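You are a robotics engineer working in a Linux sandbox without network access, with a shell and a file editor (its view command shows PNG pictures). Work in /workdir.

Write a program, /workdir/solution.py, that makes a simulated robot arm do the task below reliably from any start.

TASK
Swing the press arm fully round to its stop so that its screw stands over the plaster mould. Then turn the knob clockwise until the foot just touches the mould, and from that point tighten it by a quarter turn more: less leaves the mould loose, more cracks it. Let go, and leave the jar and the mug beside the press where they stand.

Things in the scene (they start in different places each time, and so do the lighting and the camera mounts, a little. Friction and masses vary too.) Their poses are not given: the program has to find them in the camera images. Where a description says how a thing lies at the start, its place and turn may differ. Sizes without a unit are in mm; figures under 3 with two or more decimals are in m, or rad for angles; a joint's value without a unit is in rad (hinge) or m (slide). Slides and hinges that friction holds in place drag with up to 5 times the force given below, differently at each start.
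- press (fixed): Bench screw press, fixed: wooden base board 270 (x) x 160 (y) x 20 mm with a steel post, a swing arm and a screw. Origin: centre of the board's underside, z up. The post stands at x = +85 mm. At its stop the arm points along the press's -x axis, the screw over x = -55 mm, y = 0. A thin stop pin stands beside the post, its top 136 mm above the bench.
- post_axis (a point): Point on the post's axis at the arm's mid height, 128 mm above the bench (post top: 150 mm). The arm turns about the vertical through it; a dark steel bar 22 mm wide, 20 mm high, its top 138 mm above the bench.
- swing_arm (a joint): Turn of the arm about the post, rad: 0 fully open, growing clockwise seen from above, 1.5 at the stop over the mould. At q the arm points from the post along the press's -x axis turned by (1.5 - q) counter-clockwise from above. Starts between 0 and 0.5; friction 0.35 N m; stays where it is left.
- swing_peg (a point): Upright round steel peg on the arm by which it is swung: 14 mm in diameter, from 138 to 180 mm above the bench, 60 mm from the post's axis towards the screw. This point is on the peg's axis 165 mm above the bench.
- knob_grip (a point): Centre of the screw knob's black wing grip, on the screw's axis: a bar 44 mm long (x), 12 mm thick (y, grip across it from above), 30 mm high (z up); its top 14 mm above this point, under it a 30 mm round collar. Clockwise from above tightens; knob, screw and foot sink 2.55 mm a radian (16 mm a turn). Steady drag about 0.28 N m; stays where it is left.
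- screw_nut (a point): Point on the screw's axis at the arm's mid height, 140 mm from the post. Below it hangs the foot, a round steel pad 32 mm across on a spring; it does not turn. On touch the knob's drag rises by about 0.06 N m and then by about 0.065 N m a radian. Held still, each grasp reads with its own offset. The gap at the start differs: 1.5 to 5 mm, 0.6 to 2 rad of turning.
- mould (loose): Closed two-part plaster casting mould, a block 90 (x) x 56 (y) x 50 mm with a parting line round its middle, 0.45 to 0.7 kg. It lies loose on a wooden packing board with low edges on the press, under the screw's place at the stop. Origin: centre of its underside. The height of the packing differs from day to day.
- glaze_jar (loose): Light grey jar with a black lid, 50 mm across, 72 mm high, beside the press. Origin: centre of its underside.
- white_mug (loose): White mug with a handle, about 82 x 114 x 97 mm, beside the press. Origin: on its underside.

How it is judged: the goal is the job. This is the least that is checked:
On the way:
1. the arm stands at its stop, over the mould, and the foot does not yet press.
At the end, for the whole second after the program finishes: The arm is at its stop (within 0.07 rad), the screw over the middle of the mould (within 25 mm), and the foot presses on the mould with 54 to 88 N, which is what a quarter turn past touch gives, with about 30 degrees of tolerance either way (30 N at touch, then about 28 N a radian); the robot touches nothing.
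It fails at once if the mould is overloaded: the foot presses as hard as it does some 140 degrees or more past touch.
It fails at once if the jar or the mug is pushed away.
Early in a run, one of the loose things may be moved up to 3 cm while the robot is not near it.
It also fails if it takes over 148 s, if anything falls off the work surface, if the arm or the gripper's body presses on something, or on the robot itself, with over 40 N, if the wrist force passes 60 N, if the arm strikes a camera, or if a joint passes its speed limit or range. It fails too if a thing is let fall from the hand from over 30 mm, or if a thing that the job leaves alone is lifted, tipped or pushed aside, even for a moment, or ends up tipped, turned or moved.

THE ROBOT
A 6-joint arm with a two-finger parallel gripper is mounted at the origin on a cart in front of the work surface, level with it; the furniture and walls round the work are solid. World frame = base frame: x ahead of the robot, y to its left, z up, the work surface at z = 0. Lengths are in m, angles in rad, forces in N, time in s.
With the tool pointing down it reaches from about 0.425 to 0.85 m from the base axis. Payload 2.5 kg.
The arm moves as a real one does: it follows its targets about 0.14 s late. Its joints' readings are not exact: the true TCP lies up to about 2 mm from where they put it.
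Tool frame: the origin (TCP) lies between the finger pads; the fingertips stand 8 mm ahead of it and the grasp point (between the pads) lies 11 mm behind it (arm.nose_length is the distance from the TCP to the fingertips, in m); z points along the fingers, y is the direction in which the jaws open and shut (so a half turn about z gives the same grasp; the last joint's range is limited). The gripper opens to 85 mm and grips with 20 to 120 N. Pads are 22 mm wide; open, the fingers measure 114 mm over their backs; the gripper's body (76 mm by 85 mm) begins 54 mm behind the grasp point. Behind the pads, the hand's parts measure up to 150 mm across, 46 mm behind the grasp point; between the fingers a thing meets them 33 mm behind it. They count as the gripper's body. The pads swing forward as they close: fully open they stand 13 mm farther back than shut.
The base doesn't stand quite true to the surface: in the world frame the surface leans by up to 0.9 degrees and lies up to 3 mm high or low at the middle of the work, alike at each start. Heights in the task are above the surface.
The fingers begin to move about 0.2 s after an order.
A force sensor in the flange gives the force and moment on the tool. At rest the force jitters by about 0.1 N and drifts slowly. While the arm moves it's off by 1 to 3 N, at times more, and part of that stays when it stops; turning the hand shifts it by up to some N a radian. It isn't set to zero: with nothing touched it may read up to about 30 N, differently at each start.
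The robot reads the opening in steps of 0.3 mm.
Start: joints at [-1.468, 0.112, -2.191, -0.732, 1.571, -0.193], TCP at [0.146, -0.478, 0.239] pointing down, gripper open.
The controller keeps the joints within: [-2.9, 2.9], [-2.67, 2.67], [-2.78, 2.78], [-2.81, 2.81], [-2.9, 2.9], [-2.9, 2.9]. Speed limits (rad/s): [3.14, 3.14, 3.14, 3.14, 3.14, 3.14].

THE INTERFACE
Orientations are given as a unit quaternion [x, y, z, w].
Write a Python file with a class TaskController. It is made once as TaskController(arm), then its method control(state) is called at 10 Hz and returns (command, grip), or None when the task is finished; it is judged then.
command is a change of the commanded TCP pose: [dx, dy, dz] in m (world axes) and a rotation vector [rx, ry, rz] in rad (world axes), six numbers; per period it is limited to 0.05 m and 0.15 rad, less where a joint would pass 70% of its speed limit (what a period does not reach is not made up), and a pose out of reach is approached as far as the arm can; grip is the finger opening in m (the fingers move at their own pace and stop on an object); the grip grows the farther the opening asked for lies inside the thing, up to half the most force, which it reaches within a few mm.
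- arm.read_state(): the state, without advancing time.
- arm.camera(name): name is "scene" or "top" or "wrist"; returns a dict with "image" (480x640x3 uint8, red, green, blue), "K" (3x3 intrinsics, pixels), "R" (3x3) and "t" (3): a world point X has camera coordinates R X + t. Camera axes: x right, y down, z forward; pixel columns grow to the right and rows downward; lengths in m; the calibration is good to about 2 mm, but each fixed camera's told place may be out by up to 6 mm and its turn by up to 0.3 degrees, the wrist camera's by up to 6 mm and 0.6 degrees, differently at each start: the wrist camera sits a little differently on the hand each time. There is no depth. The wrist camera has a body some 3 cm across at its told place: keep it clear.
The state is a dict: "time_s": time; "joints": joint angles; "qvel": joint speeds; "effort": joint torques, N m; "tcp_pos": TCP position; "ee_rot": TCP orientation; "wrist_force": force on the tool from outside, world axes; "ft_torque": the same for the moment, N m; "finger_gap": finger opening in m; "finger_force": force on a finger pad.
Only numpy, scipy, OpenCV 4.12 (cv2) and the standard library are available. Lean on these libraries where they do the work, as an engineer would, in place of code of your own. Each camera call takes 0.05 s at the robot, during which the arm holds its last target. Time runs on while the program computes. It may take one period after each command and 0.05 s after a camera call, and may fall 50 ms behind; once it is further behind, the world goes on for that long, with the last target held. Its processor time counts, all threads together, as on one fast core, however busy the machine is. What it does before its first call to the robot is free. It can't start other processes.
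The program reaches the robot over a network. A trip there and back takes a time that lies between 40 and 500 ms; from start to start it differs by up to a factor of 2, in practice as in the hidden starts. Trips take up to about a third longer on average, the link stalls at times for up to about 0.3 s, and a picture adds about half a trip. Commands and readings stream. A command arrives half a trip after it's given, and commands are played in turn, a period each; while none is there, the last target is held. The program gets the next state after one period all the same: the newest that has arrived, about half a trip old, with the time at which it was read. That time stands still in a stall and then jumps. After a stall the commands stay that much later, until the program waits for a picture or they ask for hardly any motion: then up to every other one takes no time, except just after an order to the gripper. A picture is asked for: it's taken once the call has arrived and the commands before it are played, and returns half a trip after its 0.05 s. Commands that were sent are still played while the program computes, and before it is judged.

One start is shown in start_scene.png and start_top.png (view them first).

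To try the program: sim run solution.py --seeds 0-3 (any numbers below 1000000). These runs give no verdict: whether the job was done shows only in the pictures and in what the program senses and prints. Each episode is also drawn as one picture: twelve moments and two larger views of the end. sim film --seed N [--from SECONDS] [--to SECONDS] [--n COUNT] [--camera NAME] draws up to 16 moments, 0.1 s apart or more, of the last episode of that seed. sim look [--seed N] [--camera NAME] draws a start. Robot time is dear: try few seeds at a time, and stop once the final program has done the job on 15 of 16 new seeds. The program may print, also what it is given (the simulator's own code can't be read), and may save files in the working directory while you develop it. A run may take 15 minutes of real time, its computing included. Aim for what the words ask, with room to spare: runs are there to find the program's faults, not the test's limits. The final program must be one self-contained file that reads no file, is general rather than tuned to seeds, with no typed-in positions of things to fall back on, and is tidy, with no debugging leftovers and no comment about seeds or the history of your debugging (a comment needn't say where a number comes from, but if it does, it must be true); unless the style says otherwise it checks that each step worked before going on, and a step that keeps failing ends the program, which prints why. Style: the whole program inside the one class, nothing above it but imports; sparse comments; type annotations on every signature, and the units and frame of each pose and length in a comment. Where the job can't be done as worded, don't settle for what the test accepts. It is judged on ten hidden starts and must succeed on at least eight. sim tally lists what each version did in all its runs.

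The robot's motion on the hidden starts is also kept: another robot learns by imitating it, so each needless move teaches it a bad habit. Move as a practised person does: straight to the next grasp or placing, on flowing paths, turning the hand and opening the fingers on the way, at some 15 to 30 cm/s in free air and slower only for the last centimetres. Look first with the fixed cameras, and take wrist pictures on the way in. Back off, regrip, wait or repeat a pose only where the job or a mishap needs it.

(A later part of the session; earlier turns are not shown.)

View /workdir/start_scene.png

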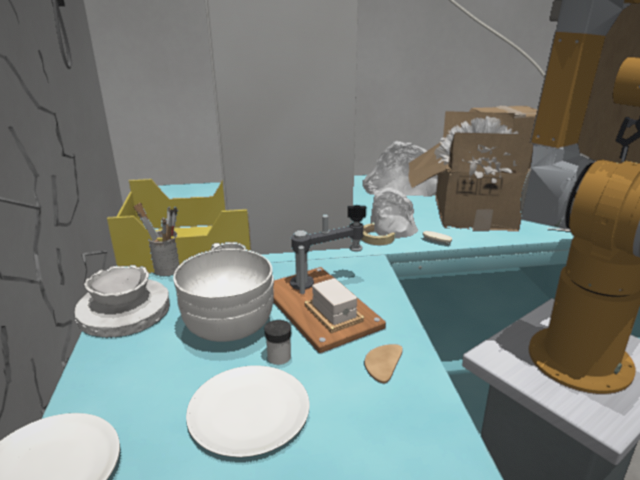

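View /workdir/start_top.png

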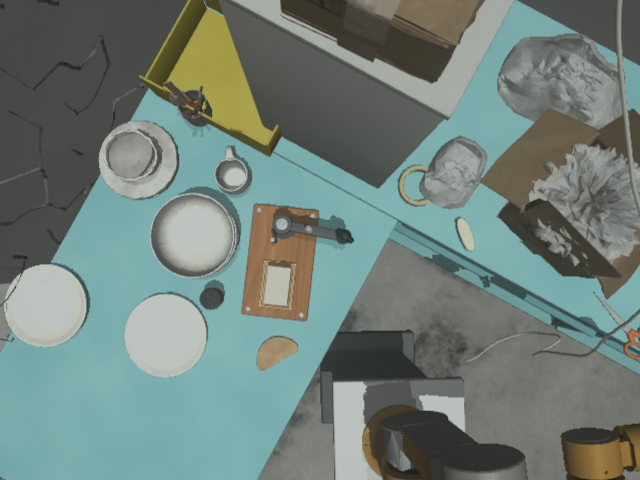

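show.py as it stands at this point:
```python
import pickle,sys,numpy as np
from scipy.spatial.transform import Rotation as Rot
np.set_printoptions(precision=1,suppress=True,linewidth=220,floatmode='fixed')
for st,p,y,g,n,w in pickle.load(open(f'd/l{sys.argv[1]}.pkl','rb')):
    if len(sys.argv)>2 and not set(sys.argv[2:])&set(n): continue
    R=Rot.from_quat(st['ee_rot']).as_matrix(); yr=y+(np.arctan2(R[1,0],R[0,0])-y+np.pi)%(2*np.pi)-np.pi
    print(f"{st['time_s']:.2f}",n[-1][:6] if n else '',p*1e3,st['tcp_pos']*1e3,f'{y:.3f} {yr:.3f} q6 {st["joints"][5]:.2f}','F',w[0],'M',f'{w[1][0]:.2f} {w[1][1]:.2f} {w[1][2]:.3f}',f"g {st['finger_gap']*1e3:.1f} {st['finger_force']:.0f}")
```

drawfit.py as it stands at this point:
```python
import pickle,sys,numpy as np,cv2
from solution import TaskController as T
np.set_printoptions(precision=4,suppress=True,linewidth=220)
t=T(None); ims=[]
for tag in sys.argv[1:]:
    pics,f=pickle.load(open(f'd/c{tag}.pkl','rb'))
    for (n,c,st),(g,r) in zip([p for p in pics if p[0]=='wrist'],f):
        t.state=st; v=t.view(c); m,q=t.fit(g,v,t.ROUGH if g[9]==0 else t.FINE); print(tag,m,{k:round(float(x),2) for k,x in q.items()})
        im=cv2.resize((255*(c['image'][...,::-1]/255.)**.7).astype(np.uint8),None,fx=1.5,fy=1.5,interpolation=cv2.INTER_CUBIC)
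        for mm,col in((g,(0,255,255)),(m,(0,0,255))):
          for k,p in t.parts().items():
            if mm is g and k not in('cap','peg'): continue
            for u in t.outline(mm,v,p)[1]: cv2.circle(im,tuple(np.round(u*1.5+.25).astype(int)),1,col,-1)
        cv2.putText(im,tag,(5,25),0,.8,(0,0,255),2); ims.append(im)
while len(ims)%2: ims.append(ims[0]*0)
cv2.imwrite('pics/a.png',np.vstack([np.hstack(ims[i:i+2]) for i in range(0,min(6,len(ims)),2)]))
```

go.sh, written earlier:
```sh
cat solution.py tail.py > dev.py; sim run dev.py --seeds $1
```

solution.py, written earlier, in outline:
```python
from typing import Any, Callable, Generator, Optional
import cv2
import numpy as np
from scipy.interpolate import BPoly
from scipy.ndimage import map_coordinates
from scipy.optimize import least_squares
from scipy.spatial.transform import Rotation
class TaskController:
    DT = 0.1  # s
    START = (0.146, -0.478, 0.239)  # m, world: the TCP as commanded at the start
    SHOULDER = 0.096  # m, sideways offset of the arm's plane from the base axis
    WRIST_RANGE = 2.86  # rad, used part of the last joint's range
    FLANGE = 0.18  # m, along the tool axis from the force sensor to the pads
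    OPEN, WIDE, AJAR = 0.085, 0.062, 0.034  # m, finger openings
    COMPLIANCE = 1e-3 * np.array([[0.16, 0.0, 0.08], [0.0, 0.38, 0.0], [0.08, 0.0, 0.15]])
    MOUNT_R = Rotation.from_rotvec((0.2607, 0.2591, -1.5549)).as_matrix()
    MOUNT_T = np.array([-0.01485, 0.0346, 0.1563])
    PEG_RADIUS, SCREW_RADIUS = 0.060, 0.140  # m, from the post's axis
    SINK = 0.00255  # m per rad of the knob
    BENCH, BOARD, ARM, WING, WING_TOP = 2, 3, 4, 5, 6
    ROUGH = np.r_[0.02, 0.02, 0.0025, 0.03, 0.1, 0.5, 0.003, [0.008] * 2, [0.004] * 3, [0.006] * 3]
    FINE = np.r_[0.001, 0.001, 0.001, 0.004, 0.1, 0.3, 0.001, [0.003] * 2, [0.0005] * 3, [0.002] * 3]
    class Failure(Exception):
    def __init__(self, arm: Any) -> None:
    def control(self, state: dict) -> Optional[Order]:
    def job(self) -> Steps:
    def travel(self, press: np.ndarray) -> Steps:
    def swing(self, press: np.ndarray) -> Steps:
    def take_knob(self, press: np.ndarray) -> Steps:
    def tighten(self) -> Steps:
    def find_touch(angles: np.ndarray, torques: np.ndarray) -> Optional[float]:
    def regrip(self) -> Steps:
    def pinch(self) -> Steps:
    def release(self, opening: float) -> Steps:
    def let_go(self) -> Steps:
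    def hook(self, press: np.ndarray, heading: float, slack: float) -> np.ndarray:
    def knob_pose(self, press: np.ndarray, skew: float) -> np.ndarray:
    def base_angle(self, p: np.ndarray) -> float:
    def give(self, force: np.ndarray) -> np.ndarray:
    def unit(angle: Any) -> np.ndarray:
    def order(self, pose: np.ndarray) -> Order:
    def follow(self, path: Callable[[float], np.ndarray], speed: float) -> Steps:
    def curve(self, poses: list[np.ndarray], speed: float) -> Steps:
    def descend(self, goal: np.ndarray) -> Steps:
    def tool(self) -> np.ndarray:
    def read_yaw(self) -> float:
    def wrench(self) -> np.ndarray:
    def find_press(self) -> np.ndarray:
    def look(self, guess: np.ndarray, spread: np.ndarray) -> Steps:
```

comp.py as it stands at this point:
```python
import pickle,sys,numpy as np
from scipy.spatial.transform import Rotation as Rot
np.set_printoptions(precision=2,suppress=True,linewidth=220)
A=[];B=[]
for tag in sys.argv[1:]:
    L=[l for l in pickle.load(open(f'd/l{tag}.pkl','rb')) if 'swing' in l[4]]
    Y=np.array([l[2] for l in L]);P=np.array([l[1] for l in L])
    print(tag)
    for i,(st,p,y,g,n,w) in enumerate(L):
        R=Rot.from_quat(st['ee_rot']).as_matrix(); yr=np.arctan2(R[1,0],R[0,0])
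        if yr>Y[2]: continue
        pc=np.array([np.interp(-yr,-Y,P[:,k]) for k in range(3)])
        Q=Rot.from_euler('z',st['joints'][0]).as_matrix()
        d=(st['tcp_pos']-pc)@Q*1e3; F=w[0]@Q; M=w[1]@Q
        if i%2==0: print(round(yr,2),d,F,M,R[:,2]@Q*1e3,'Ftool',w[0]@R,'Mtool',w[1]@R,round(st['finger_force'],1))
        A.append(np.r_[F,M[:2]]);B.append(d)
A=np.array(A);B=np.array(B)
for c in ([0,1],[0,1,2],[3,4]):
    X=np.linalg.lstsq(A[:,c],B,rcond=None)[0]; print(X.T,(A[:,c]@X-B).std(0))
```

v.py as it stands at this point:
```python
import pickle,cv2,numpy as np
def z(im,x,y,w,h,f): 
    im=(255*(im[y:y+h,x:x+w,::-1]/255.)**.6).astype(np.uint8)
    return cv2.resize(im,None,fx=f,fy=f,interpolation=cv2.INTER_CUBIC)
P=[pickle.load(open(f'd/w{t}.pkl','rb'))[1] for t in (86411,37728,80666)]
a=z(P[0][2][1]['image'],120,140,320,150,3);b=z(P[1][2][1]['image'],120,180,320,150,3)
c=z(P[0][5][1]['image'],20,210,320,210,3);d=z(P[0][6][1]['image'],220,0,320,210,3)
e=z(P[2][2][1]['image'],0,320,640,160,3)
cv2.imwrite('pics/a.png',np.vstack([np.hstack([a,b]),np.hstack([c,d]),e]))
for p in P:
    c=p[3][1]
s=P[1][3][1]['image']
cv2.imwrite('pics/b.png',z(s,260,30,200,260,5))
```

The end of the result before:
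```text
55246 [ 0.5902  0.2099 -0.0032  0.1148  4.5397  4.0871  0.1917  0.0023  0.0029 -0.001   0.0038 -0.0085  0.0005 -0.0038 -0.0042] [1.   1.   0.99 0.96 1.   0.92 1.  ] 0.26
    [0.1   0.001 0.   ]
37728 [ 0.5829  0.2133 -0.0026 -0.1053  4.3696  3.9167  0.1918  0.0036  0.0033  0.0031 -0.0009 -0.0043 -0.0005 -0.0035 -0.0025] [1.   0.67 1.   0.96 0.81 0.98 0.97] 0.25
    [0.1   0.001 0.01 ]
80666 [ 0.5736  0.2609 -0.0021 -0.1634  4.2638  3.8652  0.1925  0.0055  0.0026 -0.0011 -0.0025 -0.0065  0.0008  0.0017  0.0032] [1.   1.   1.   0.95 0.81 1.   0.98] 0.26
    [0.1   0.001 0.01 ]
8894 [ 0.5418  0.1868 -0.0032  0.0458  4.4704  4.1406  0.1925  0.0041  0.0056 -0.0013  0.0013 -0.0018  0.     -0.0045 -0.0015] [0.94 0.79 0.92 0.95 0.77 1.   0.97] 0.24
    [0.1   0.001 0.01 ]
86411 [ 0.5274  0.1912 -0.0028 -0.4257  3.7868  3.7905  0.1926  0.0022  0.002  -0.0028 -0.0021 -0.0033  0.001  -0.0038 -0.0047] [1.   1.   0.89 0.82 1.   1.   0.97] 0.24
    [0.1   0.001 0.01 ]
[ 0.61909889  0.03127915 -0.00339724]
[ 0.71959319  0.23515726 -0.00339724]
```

```bash
cd /workdir; cat > clear.py <<'E'
import numpy as np, itertools
from solution import TaskController as T
np.set_printoptions(precision=3,suppress=True,linewidth=220)
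C=np.array([.619,.031]); n1=np.array([.897,-.442]); n2=np.array([.442,.897])
def dist(P):
    a=-(P-C)@n1; b=(P-C)@n2*1  # pillar: a<0 and b>0
    return np.where((a<0)&(b>0),np.maximum(a,-b),np.hypot(np.maximum(a,0),np.maximum(-b,0)))
def hand(p):
    c,s=np.cos(p[3]),np.sin(p[3]); R=np.array([[c,-s],[s,c]])
    pts=np.array([(x,y) for x in(-.02,.02) for y in(-.075,.075)])
    return min(dist(pts@R.T+p[:2]).min(), dist(p[None,:2])[0]-.055, dist((R@[.0835,-.015]+p[:2])[None])[0]-.02)
for cx,cy,psi,q in [(.505,.2,.115,.2),(.51,.19,0,0),(.51,.2,.45,0),(.51,.2,-.45,0),(.45,.18,0,.5),(.51,.3,.45,.5),(.45,.23,-.45,.5)]:
    t=T(None); t.pose[3]=-1.275; a=psi+np.pi+1.5-q
    m=np.r_[cx+.085*np.cos(psi),cy+.085*np.sin(psi),0,psi,a,a,.192,np.zeros(8)]
    P=np.array([t.pose.copy() for _ in t.travel(m)]); P2=np.array([t.pose.copy() for _ in t.descend(t.hook(m,a,.008))])
    peg=m[:2]+.06*t.unit(a); knob=m[:2]+.14*t.unit(a)
    ang=np.arctan2(P[:,1],P[:,0])
    print((cx,cy,psi,q),'peg',dist(peg[None]),'knob',dist(knob[None]),'travel',round(min(map(hand,P)),3),'descend',round(min(map(hand,P2)),3),'n',len(P),'rmin',np.hypot(*P[:,:2].T).min().round(3),'z@box',np.interp([-1.05,-.9,-.7,-.5],ang,P[:,2]),'vmax',np.linalg.norm(np.diff(P[:,:3],axis=0),axis=1).max().round(3))
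E
python3 clear.py
```

```text
(0.505, 0.2, 0.115, 0.2) peg [0.088] knob [0.064] travel 0.052 descend 0.038 n 33 rmin 0.445 z@box [0.331 0.35  0.357 0.352] vmax 0.028
(0.51, 0.19, 0, 0) peg [0.069] knob [0.039] travel 0.031 descend 0.019 n 33 rmin 0.445 z@box [0.333 0.351 0.356 0.35 ] vmax 0.027
(0.51, 0.2, 0.45, 0) peg [0.076] knob [0.016] travel 0.031 descend 0.03 n 34 rmin 0.446 z@box [0.332 0.35  0.357 0.351] vmax 0.028
(0.51, 0.2, -0.45, 0) peg [0.091] knob [0.103] travel 0.065 descend 0.045 n 32 rmin 0.444 z@box [0.332 0.35  0.357 0.351] vmax 0.028
(0.45, 0.18, 0, 0.5) peg [0.148] knob [0.163] travel 0.074 descend 0.101 n 32 rmin 0.442 z@box [0.33  0.349 0.357 0.352] vmax 0.028
(0.51, 0.3, 0.45, 0.5) peg [0.145] knob [0.118] travel 0.07 descend 0.095 n 37 rmin 0.446 z@box [0.326 0.346 0.356 0.355] vmax 0.028
(0.45, 0.23, -0.45, 0.5) peg [0.187] knob [0.23] travel 0.069 descend 0.134 n 34 rmin 0.443 z@box [0.327 0.347 0.356 0.354] vmax 0.028
```

```bash
cd /workdir; sh go.sh 1-4
```

```text
seed 1: ran (21.94 s, 0.53 s of it while the program computed)
  peaks (forces smoothed over 0.04 s; joint_speed as a share of its limit): {'wrist_N': 25.61, 'joint_speed': 0.43}
  printed:
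    tag 37728
    fit [ 0.583   0.2131 -0.0025 -0.1045  4.3698  3.9391  0.193   0.0042  0.0027  0.0031 -0.0009 -0.0043 -0.     -0.0035 -0.0021] {'cap': 1.0, 'peg': 0.79, 'bar': 0.89, 'board': 0.94, 'wing': 0.68, 'left pad': 0.68, 'right pad': 0.97}
    swing 0.017 load 18.7 drag 14.3 extra 8.8
    fit [ 0.5837  0.2138 -0.0017 -0.1054  3.0374  2.5802  0.1927  0.0056 -0.0003  0.0032 -0.0008 -0.0041 -0.0012 -0.0025 -0.0017] {'cap': 0.58, 'peg': 0.96, 'bar': 0.78, 'board': 0.91, 'wing': 0.67, 'left pad': 0.98, 'right pad': 0.97}
    touch 0.8500000000000005 turn 2.420796326794897 room 5.1588897556898345
seed 2: ran (22.88 s, 0.5 s of it while the program computed)
  peaks (forces smoothed over 0.04 s; joint_speed as a share of its limit): {'wrist_N': 38.93, 'joint_speed': 0.43}
  printed:
    tag 80666
    fit [ 0.5741  0.2606 -0.0017 -0.1642  4.2619  3.893   0.1918  0.0044  0.0009 -0.0011 -0.0026 -0.0065  0.001   0.0014  0.0031] {'cap': 1.0, 'peg': 1.0, 'bar': 0.89, 'board': 0.95, 'wing': 0.81, 'left pad': 1.0, 'right pad': 1.0}
    swing 0.026 load 25.3 drag 18.7 extra 6.4
    fit [ 0.5742  0.2611 -0.0015 -0.1639  2.9805  2.5768  0.1916  0.0051 -0.0007 -0.001  -0.0025 -0.0064  0.0006  0.0023  0.0035] {'cap': 0.75, 'peg': 1.0, 'bar': 0.79, 'board': 0.92, 'wing': 0.63, 'left pad': 1.0, 'right pad': 0.98}
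    touch 1.430000000000001 turn 3.0007963267948976 room 5.045832569998609
seed 3: ran (22.89 s, 0.49 s of it while the program computed)
  peaks (forces smoothed over 0.04 s; joint_speed as a share of its limit): {'wrist_N': 29.21, 'joint_speed': 0.45}
  printed:
    tag 8894
    fit [ 0.5418  0.1866 -0.003   0.0456  4.4685  4.1383  0.192   0.0036  0.005  -0.0012  0.0012 -0.0017  0.0004 -0.0041 -0.0015] {'cap': 0.98, 'peg': 0.96, 'bar': 0.93, 'board': 0.94, 'wing': 1.0, 'left pad': 1.0, 'right pad': 0.97}
    swing 0.019 load 22.2 drag 17.9 extra 8.0
    fit [ 0.5428  0.1872 -0.0025  0.0449  3.1864  2.8287  0.1915  0.0042  0.0011 -0.0011  0.0014 -0.0018 -0.0014 -0.0032 -0.001 ] {'cap': 0.75, 'peg': 1.0, 'bar': 0.71, 'board': 0.91, 'wing': 0.69, 'left pad': 1.0, 'right pad': 0.97}
    touch 1.2500000000000009 turn 2.8207963267948974 room 5.485813651532812
seed 4: ran (22.39 s, 0.51 s of it while the program computed)
  peaks (forces smoothed over 0.04 s; joint_speed as a share of its limit): {'wrist_N': 22.48, 'joint_speed': 0.43}
  printed:
    tag 55246
    fit [ 0.59    0.21   -0.0034  0.117   4.5407  4.1046  0.1924  0.0024  0.0043 -0.001   0.0037 -0.0082  0.0006 -0.0029 -0.0016] {'cap': 1.0, 'peg': 0.79, 'bar': 0.91, 'board': 0.93, 'wing': 0.63, 'left pad': 0.57, 'right pad': 0.98}
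    swing 0.017 load 17.6 drag 12.6 extra 9.6
    fit [ 0.5911  0.2109 -0.0027  0.1163  3.257   2.787   0.192   0.0045  0.0007 -0.0008  0.0038 -0.0083 -0.001  -0.0015 -0.0012] {'cap': 0.79, 'peg': 0.79, 'bar': 0.79, 'board': 0.91, 'wing': 0.48, 'left pad': 0.94, 'right pad': 0.98}
    touch 0.8900000000000006 turn 2.460796326794897 room 5.4365061011540075
seed 1 drawn, picture: /workdir/pics/film_24_1.png
seed 2 drawn, picture: /workdir/pics/film_24_2.png
seed 3 drawn, picture: /workdir/pics/film_24_3.png
seed 4 drawn, picture: /workdir/pics/film_24_4.png
4 run
```

```bash
cd /workdir; cat > plot.py <<'E'
import pickle,sys,numpy as np,cv2
from scipy.spatial.transform import Rotation as Rot
from solution import TaskController as T
ims=[]
for tag in sys.argv[1:]:
    L=[l for l in pickle.load(open(f'd/l{tag}.pkl','rb')) if 'tighten' in l[4]]
    im=np.full((330,480,3),255,np.uint8); q0=L[0][0]['joints'][5]; X=[];Y=[]
    def pt(x,y): return int(x*125+10),int(y)
    for v in (.2,.3,.4,.5): cv2.line(im,(0,int(330-(v-.15)*700)),(480,int(330-(v-.15)*700)),(220,220,220))
    for v in np.arange(0,4,.5): cv2.line(im,pt(v,0),pt(v,330),(220,220,220))
    off=0
    for st,p,y,g,n,w in L:
        if 'regrip' in n: off=np.pi; continue
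        x=st['joints'][5]-q0+off
        cv2.circle(im,pt(x,330-(w[1][2]-.15)*700),2,(0,0,0) if st['qvel'][5]>.2 else (0,160,255),-1)
        cv2.circle(im,pt(x,330-np.hypot(*w[1][:2])/.18*4),1,(255,0,0),-1); cv2.circle(im,pt(x,290-w[0][2]*4),1,(0,160,0),-1)
        if x>.12 and st['qvel'][5]>.2 and not off: X.append(x);Y.append(w[1][2])
    X=np.array(X);Y=np.array(Y); t=None
    for i in range(1,len(X)+1):
        if t is None or X[i-1]<t+.7: t=T.find_touch(X[:i],Y[:i]) or t
    if t: cv2.line(im,pt(t,0),pt(t,330),(0,0,255))
    cv2.putText(im,tag,(5,20),0,.6,(0,0,0)); cv2.rectangle(im,(0,0),(479,329),(0,0,0)); ims.append(im)
n=2 if len(ims)<=4 else 4
while len(ims)%n: ims.append(ims[0]*0)
cv2.imwrite('pics/b.png',np.vstack([np.hstack(ims[i:i+n]) for i in range(0,len(ims),n)]))
E
python3 plot.py 37728 80666 8894 55246; python3 show.py 80666 swing | cut -c1-150 | head -62; python3 drawfit.py 55246 37728 8894
```

View /workdir/pics/b.png

View /workdir/pics/a.png

View /workdir/pics/film_24_2.png

```text
4.00 follow [505.4 212.4 257.6] [461.9  97.8 296.1] 1.193 0.919 q6 -0.91 F [ -2.3  -0.4 -10.0] M 0.09 0.11 -0.022 g 84.9 0
5.14 follow [508.1 213.6 252.7] [503.5 211.4 260.4] 1.181 1.200 q6 -0.98 F [ -2.7  -0.5 -10.2] M 0.09 0.11 -0.028 g 84.9 0
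5.24 follow [511.7 215.2 245.0] [503.6 211.4 260.3] 1.165 1.200 q6 -0.98 F [ -2.8  -0.4 -10.8] M 0.08 0.12 -0.019 g 84.9 0
5.40 follow [515.4 216.8 234.2] [503.6 211.5 260.3] 1.148 1.200 q6 -0.98 F [ -2.9  -0.5 -10.5] M 0.07 0.12 -0.025 g 84.9 0
5.43 follow [518.5 218.1 220.2] [503.6 211.5 260.3] 1.134 1.200 q6 -0.98 F [ -2.8  -0.3 -10.3] M 0.08 0.12 -0.026 g 84.9 0
5.53 follow [520.1 218.9 205.9] [503.6 211.5 260.3] 1.126 1.200 q6 -0.98 F [ -2.8  -0.4 -10.3] M 0.08 0.11 -0.034 g 84.9 0
5.65 follow [521.0 219.2 191.5] [503.7 211.5 260.3] 1.122 1.200 q6 -0.98 F [ -2.9  -0.4 -10.8] M 0.07 0.13 -0.025 g 84.9 0
5.76 follow [521.3 219.4 177.1] [504.9 212.0 259.2] 1.121 1.195 q6 -0.97 F [-2.8 -0.8 -9.7] M 0.07 0.12 -0.031 g 84.9 0
5.86 follow [521.4 219.4 165.6] [507.0 212.9 255.2] 1.120 1.185 q6 -0.96 F [-3.3 -1.3 -9.8] M 0.07 0.13 -0.025 g 84.9 0
5.99 follow [521.4 219.4 157.0] [510.9 214.6 246.1] 1.120 1.167 q6 -0.94 F [ -3.2  -0.5 -10.5] M 0.06 0.13 -0.021 g 84.9 0
6.09 follow [521.4 219.4 151.2] [515.5 216.4 238.2] 1.120 1.152 q6 -0.93 F [-3.2 -0.3 -9.3] M 0.09 0.09 -0.017 g 84.9 0
6.19 follow [521.4 219.4 148.3] [518.3 217.6 225.3] 1.120 1.139 q6 -0.91 F [ -2.9  -0.3 -10.2] M 0.08 0.11 -0.024 g 84.9 0
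6.26 swing [519.1 221.7 148.2] [519.7 218.3 216.4] 1.095 1.133 q6 -0.91 F [-2.1 -1.2 -9.7] M 0.10 0.09 -0.026 g 84.9 0
6.38 swing [515.0 226.1 148.0] [521.3 219.0 202.6] 1.045 1.126 q6 -0.90 F [-2.8  0.1 -9.8] M 0.10 0.10 -0.030 g 84.9 0
6.48 swing [509.6 233.0 147.9] [522.2 219.3 189.3] 0.970 1.122 q6 -0.89 F [-2.3  0.2 -9.7] M 0.09 0.10 -0.018 g 84.9 0
6.59 swing [505.6 239.9 147.8] [522.1 219.3 174.3] 0.895 1.121 q6 -0.89 F [ -2.6  -0.4 -10.6] M 0.09 0.11 -0.022 g 84.9 0
6.69 swing [504.1 245.2 147.9] [522.1 219.3 163.5] 0.820 1.120 q6 -0.89 F [ -2.4  -0.4 -11.1] M 0.10 0.11 -0.021 g 84.9 0
6.79 swing [503.0 250.5 148.0] [522.0 219.3 155.6] 0.745 1.120 q6 -0.89 F [ -2.0   0.1 -10.6] M 0.09 0.11 -0.026 g 84.9 0
6.89 swing [502.2 255.9 148.0] [521.7 219.2 150.8] 0.670 1.120 q6 -0.89 F [-2.0 -0.2 -9.8] M 0.09 0.11 -0.016 g 84.9 0
6.98 swing [501.9 261.3 148.1] [520.8 219.9 149.1] 0.595 1.109 q6 -0.88 F [ -2.0  -0.7 -10.1] M 0.08 0.09 -0.024 g 84.9 0
7.08 swing [502.0 266.7 148.1] [518.2 222.8 148.4] 0.520 1.078 q6 -0.84 F [-2.2 -0.3 -9.9] M 0.09 0.08 -0.034 g 84.9 0
7.20 swing [502.1 273.0 148.2] [514.8 227.0 147.8] 0.445 1.011 q6 -0.77 F [ 19.1  -1.3 -23.8] M 0.45 -3.11 0.449 g 84.9 9
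7.29 swing [502.7 279.2 148.3] [510.8 231.8 147.6] 0.370 0.945 q6 -0.69 F [ 13.9  -6.2 -19.3] M -0.53 -2.41 0.191 g 84.9 8
7.35 swing [503.9 284.8 148.4] [508.9 234.9 147.6] 0.295 0.902 q6 -0.64 F [ 12.3  -6.8 -19.1] M -0.84 -2.26 0.146 g 84.9 8
7.44 swing [505.6 290.0 148.5] [506.8 239.7 147.6] 0.220 0.834 q6 -0.56 F [ 14.5  -8.1 -20.0] M -0.79 -2.48 0.217 g 84.9 8
7.47 swing [507.7 294.8 148.6] [506.0 241.5 147.7] 0.145 0.809 q6 -0.53 F [ 13.7  -8.1 -20.7] M -0.77 -2.34 0.206 g 84.9 8
7.58 swing [510.2 299.6 148.7] [504.5 246.7 147.7] 0.070 0.734 q6 -0.45 F [ 14.8  -8.2 -22.8] M -0.75 -2.32 0.259 g 84.9 8
7.78 swing [513.1 304.1 148.8] [503.7 256.6 147.7] -0.005 0.583 q6 -0.28 F [ 11.6 -10.4 -21.9] M -1.30 -2.04 0.207 g 84.9 8
7.88 swing [516.3 308.3 148.9] [503.8 261.5 147.6] -0.080 0.507 q6 -0.19 F [  9.6 -14.1 -19.6] M -1.71 -1.74 0.140 g 84.9 8
7.97 swing [518.5 310.8 148.9] [504.0 266.4 147.5] -0.126 0.437 q6 -0.11 F [  6.6 -16.4 -16.6] M -2.25 -1.19 -0.002 g 84.9 9
8.09 swing [519.8 312.4 149.0] [504.6 273.2 147.4] -0.153 0.342 q6 -0.01 F [  1.0 -18.4 -11.6] M -2.86 -0.37 -0.197 g 84.9 9
8.19 swing [520.3 313.2 149.0] [505.7 278.6 147.3] -0.164 0.267 q6 0.08 F [ -1.9 -20.2  -9.8] M -3.20 0.27 -0.327 g 84.9 9
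8.30 swing [520.2 313.6 149.1] [507.3 284.1 147.3] -0.164 0.185 q6 0.17 F [ -6.9 -20.2  -6.7] M -3.47 0.99 -0.447 g 84.9 9
8.40 swing [520.2 314.1 149.2] [509.2 289.1 147.3] -0.164 0.110 q6 0.25 F [ -9.9 -21.0  -4.1] M -3.62 1.64 -0.560 g 84.9 10
8.50 swing [520.1 314.5 149.2] [511.4 294.2 147.3] -0.164 0.036 q6 0.33 F [-13.3 -21.4  -2.1] M -3.64 2.21 -0.639 g 84.9 10
8.57 swing [520.0 314.9 149.3] [513.1 297.5 147.4] -0.164 -0.014 q6 0.38 F [-15.1 -20.4  -1.0] M -3.59 2.55 -0.685 g 84.9 10
8.67 swing [520.0 315.2 149.3] [515.6 302.1 147.4] -0.164 -0.079 q6 0.45 F [-14.9 -17.9  -0.8] M -3.25 2.57 -0.622 g 84.9 9
8.76 swing [520.0 315.4 149.3] [517.4 304.9 147.5] -0.164 -0.122 q6 0.50 F [-15.4 -17.5  -1.2] M -3.12 2.65 -0.609 g 84.9 9
8.84 swing [519.9 315.7 149.4] [518.6 306.5 147.5] -0.164 -0.147 q6 0.53 F [-16.7 -19.6   0.3] M -3.37 2.91 -0.657 g 84.9 10
8.93 follow [519.7 311.9 150.1] [519.3 306.4 147.3] -0.158 -0.164 q6 0.54 F [-19.8 -23.1   3.6] M -4.31 3.51 -0.738 g 84.9 13
9.09 follow [519.2 306.5 155.6] [519.6 306.4 147.3] -0.136 -0.171 q6 0.55 F [-20.7 -25.8   4.0] M -4.72 3.59 -0.750 g 84.9 14
9.19 follow [518.6 302.3 166.4] [519.7 306.3 147.2] -0.071 -0.172 q6 0.55 F [-20.8 -26.7   4.2] M -4.92 3.64 -0.759 g 84.9 14
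9.29 follow [517.6 299.6 178.7] [519.7 306.3 147.2] 0.038 -0.173 q6 0.55 F [-21.1 -27.9   4.1] M -5.11 3.68 -0.767 g 84.9 15
9.40 follow [516.2 297.9 190.1] [519.7 306.3 147.1] 0.175 -0.173 q6 0.55 F [-21.5 -28.7   4.6] M -5.29 3.73 -0.768 g 84.9 16
9.50 follow [514.4 296.7 199.2] [519.7 306.3 147.1] 0.311 -0.173 q6 0.56 F [-21.4 -29.3   4.6] M -5.42 3.77 -0.773 g 84.9 16
9.60 follow [512.3 295.9 206.9] [519.7 306.3 147.1] 0.448 -0.174 q6 0.56 F [-21.7 -30.2   4.8] M -5.53 3.76 -0.781 g 84.9 16
9.62 follow [509.9 295.1 213.7] [519.7 306.3 147.1] 0.585 -0.174 q6 0.56 F [-21.7 -29.9   4.6] M -5.50 3.75 -0.776 g 84.9 16
9.77 follow [507.3 294.4 219.6] [518.6 306.4 147.8] 0.721 -0.157 q6 0.54 F [ -0.1 -12.4 -17.6] M -1.52 -0.12 0.071 g 84.9 6
9.87 follow [504.4 293.6 224.8] [517.5 306.4 154.3] 0.858 -0.122 q6 0.50 F [ -1.1  -0.1 -12.0] M 0.22 -0.01 -0.010 g 84.9 0
9.98 follow [501.2 292.9 229.6] [518.0 302.7 168.3] 0.995 -0.038 q6 0.41 F [ -0.9  -0.8 -10.5] M 0.17 -0.04 -0.005 g 84.9 0
10.08 follow [497.7 292.1 233.9] [517.1 300.6 178.0] 1.131 0.045 q6 0.32 F [ -0.4  -0.8 -10.4] M 0.18 -0.04 -0.011 g 84.9 0
10.18 follow [493.9 291.3 237.7] [514.8 298.6 186.6] 1.268 0.162 q6 0.20 F [ -1.6  -1.5 -11.3] M 0.17 0.01 -0.021 g 84.9 0
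10.23 follow [489.7 290.5 241.2] [514.3 298.1 191.9] 1.405 0.227 q6 0.14 F [ -1.6  -1.3 -10.4] M 0.17 -0.01 -0.015 g 84.9 0
10.32 follow [485.3 289.6 244.4] [512.9 297.3 199.5] 1.542 0.339 q6 0.02 F [ -0.6  -0.5 -11.5] M 0.18 0.04 -0.012 g 84.9 0
10.43 follow [480.5 288.7 247.3] [510.5 296.3 207.5] 1.678 0.486 q6 -0.12 F [ -1.6  -0.4 -10.9] M 0.17 0.05 -0.026 g 84.9 0
10.53 follow [475.3 287.6 249.8] [508.5 295.5 214.4] 1.815 0.622 q6 -0.26 F [ -1.4   0.2 -11.3] M 0.15 0.06 -0.022 g 84.9 0
10.70 follow [469.8 286.6 252.1] [504.3 293.9 224.7] 1.952 0.860 q6 -0.50 F [ -1.2   1.1 -10.9] M 0.13 0.09 -0.022 g 84.9 0
10.78 follow [463.9 285.4 254.2] [501.7 293.0 228.7] 2.088 0.974 q6 -0.61 F [ -2.2  -0.3 -10.7] M 0.11 0.11 -0.029 g 84.9 0
10.90 follow [457.5 284.1 256.0] [497.7 292.0 233.8] 2.225 1.133 q6 -0.77 F [-2.1 -0.4 -9.6] M 0.09 0.12 -0.015 g 84.9 0
11.00 follow [450.7 282.8 257.6] [493.9 291.2 237.7] 2.362 1.270 q6 -0.90 F [ -2.4  -0.3 -10.9] M 0.07 0.13 -0.010 g 84.9 0
11.10 follow [444.8 281.7 258.7] [489.7 290.4 241.2] 2.471 1.406 q6 -1.04 F [ -3.7  -0.2 -10.6] M 0.05 0.13 -0.025 g 84.9 0
11.17 follow [440.2 280.8 259.4] [486.9 289.8 243.4] 2.553 1.493 q6 -1.13 F [ -3.3  -0.1 -10.5] M 0.05 0.13 -0.016 g 84.9 0
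55246 [ 0.59    0.21   -0.0034  0.117   4.5407  4.1046  0.1924  0.0024  0.0043 -0.001   0.0037 -0.0082  0.0006 -0.0029 -0.0016] {'cap': 1.0, 'peg': 0.79, 'bar': 0.91, 'board': 0.93, 'wing': 0.63, 'left pad': 0.57, 'right pad': 0.98}
55246 [ 0.5911  0.2109 -0.0027  0.1163  3.257   2.787   0.192   0.0045  0.0007 -0.0008  0.0038 -0.0083 -0.001  -0.0015 -0.0012] {'cap': 0.79, 'peg': 0.79, 'bar': 0.79, 'board': 0.91, 'wing': 0.48, 'left pad': 0.94, 'right pad': 0.98}
37728 [ 0.583   0.2131 -0.0025 -0.1045  4.3698  3.9391  0.193   0.0042  0.0027  0.0031 -0.0009 -0.0043 -0.     -0.0035 -0.0021] {'cap': 1.0, 'peg': 0.79, 'bar': 0.89, 'board': 0.94, 'wing': 0.68, 'left pad': 0.68, 'right pad': 0.97}
37728 [ 0.5837  0.2138 -0.0017 -0.1054  3.0374  2.5802  0.1927  0.0056 -0.0003  0.0032 -0.0008 -0.0041 -0.0012 -0.0025 -0.0017] {'cap': 0.58, 'peg': 0.96, 'bar': 0.78, 'board': 0.91, 'wing': 0.67, 'left pad': 0.98, 'right pad': 0.97}
8894 [ 0.5418  0.1866 -0.003   0.0456  4.4685  4.1383  0.192   0.0036  0.005  -0.0012  0.0012 -0.0017  0.0004 -0.0041 -0.0015] {'cap': 0.98, 'peg': 0.96, 'bar': 0.93, 'board': 0.94, 'wing': 1.0, 'left pad': 1.0, 'right pad': 0.97}
8894 [ 0.5428  0.1872 -0.0025  0.0449  3.1864  2.8287  0.1915  0.0042  0.0011 -0.0011  0.0014 -0.0018 -0.0014 -0.0032 -0.001 ] {'cap': 0.75, 'peg': 1.0, 'bar': 0.71, 'board': 0.91, 'wing': 0.69, 'left pad': 1.0, 'right pad': 0.97}
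```

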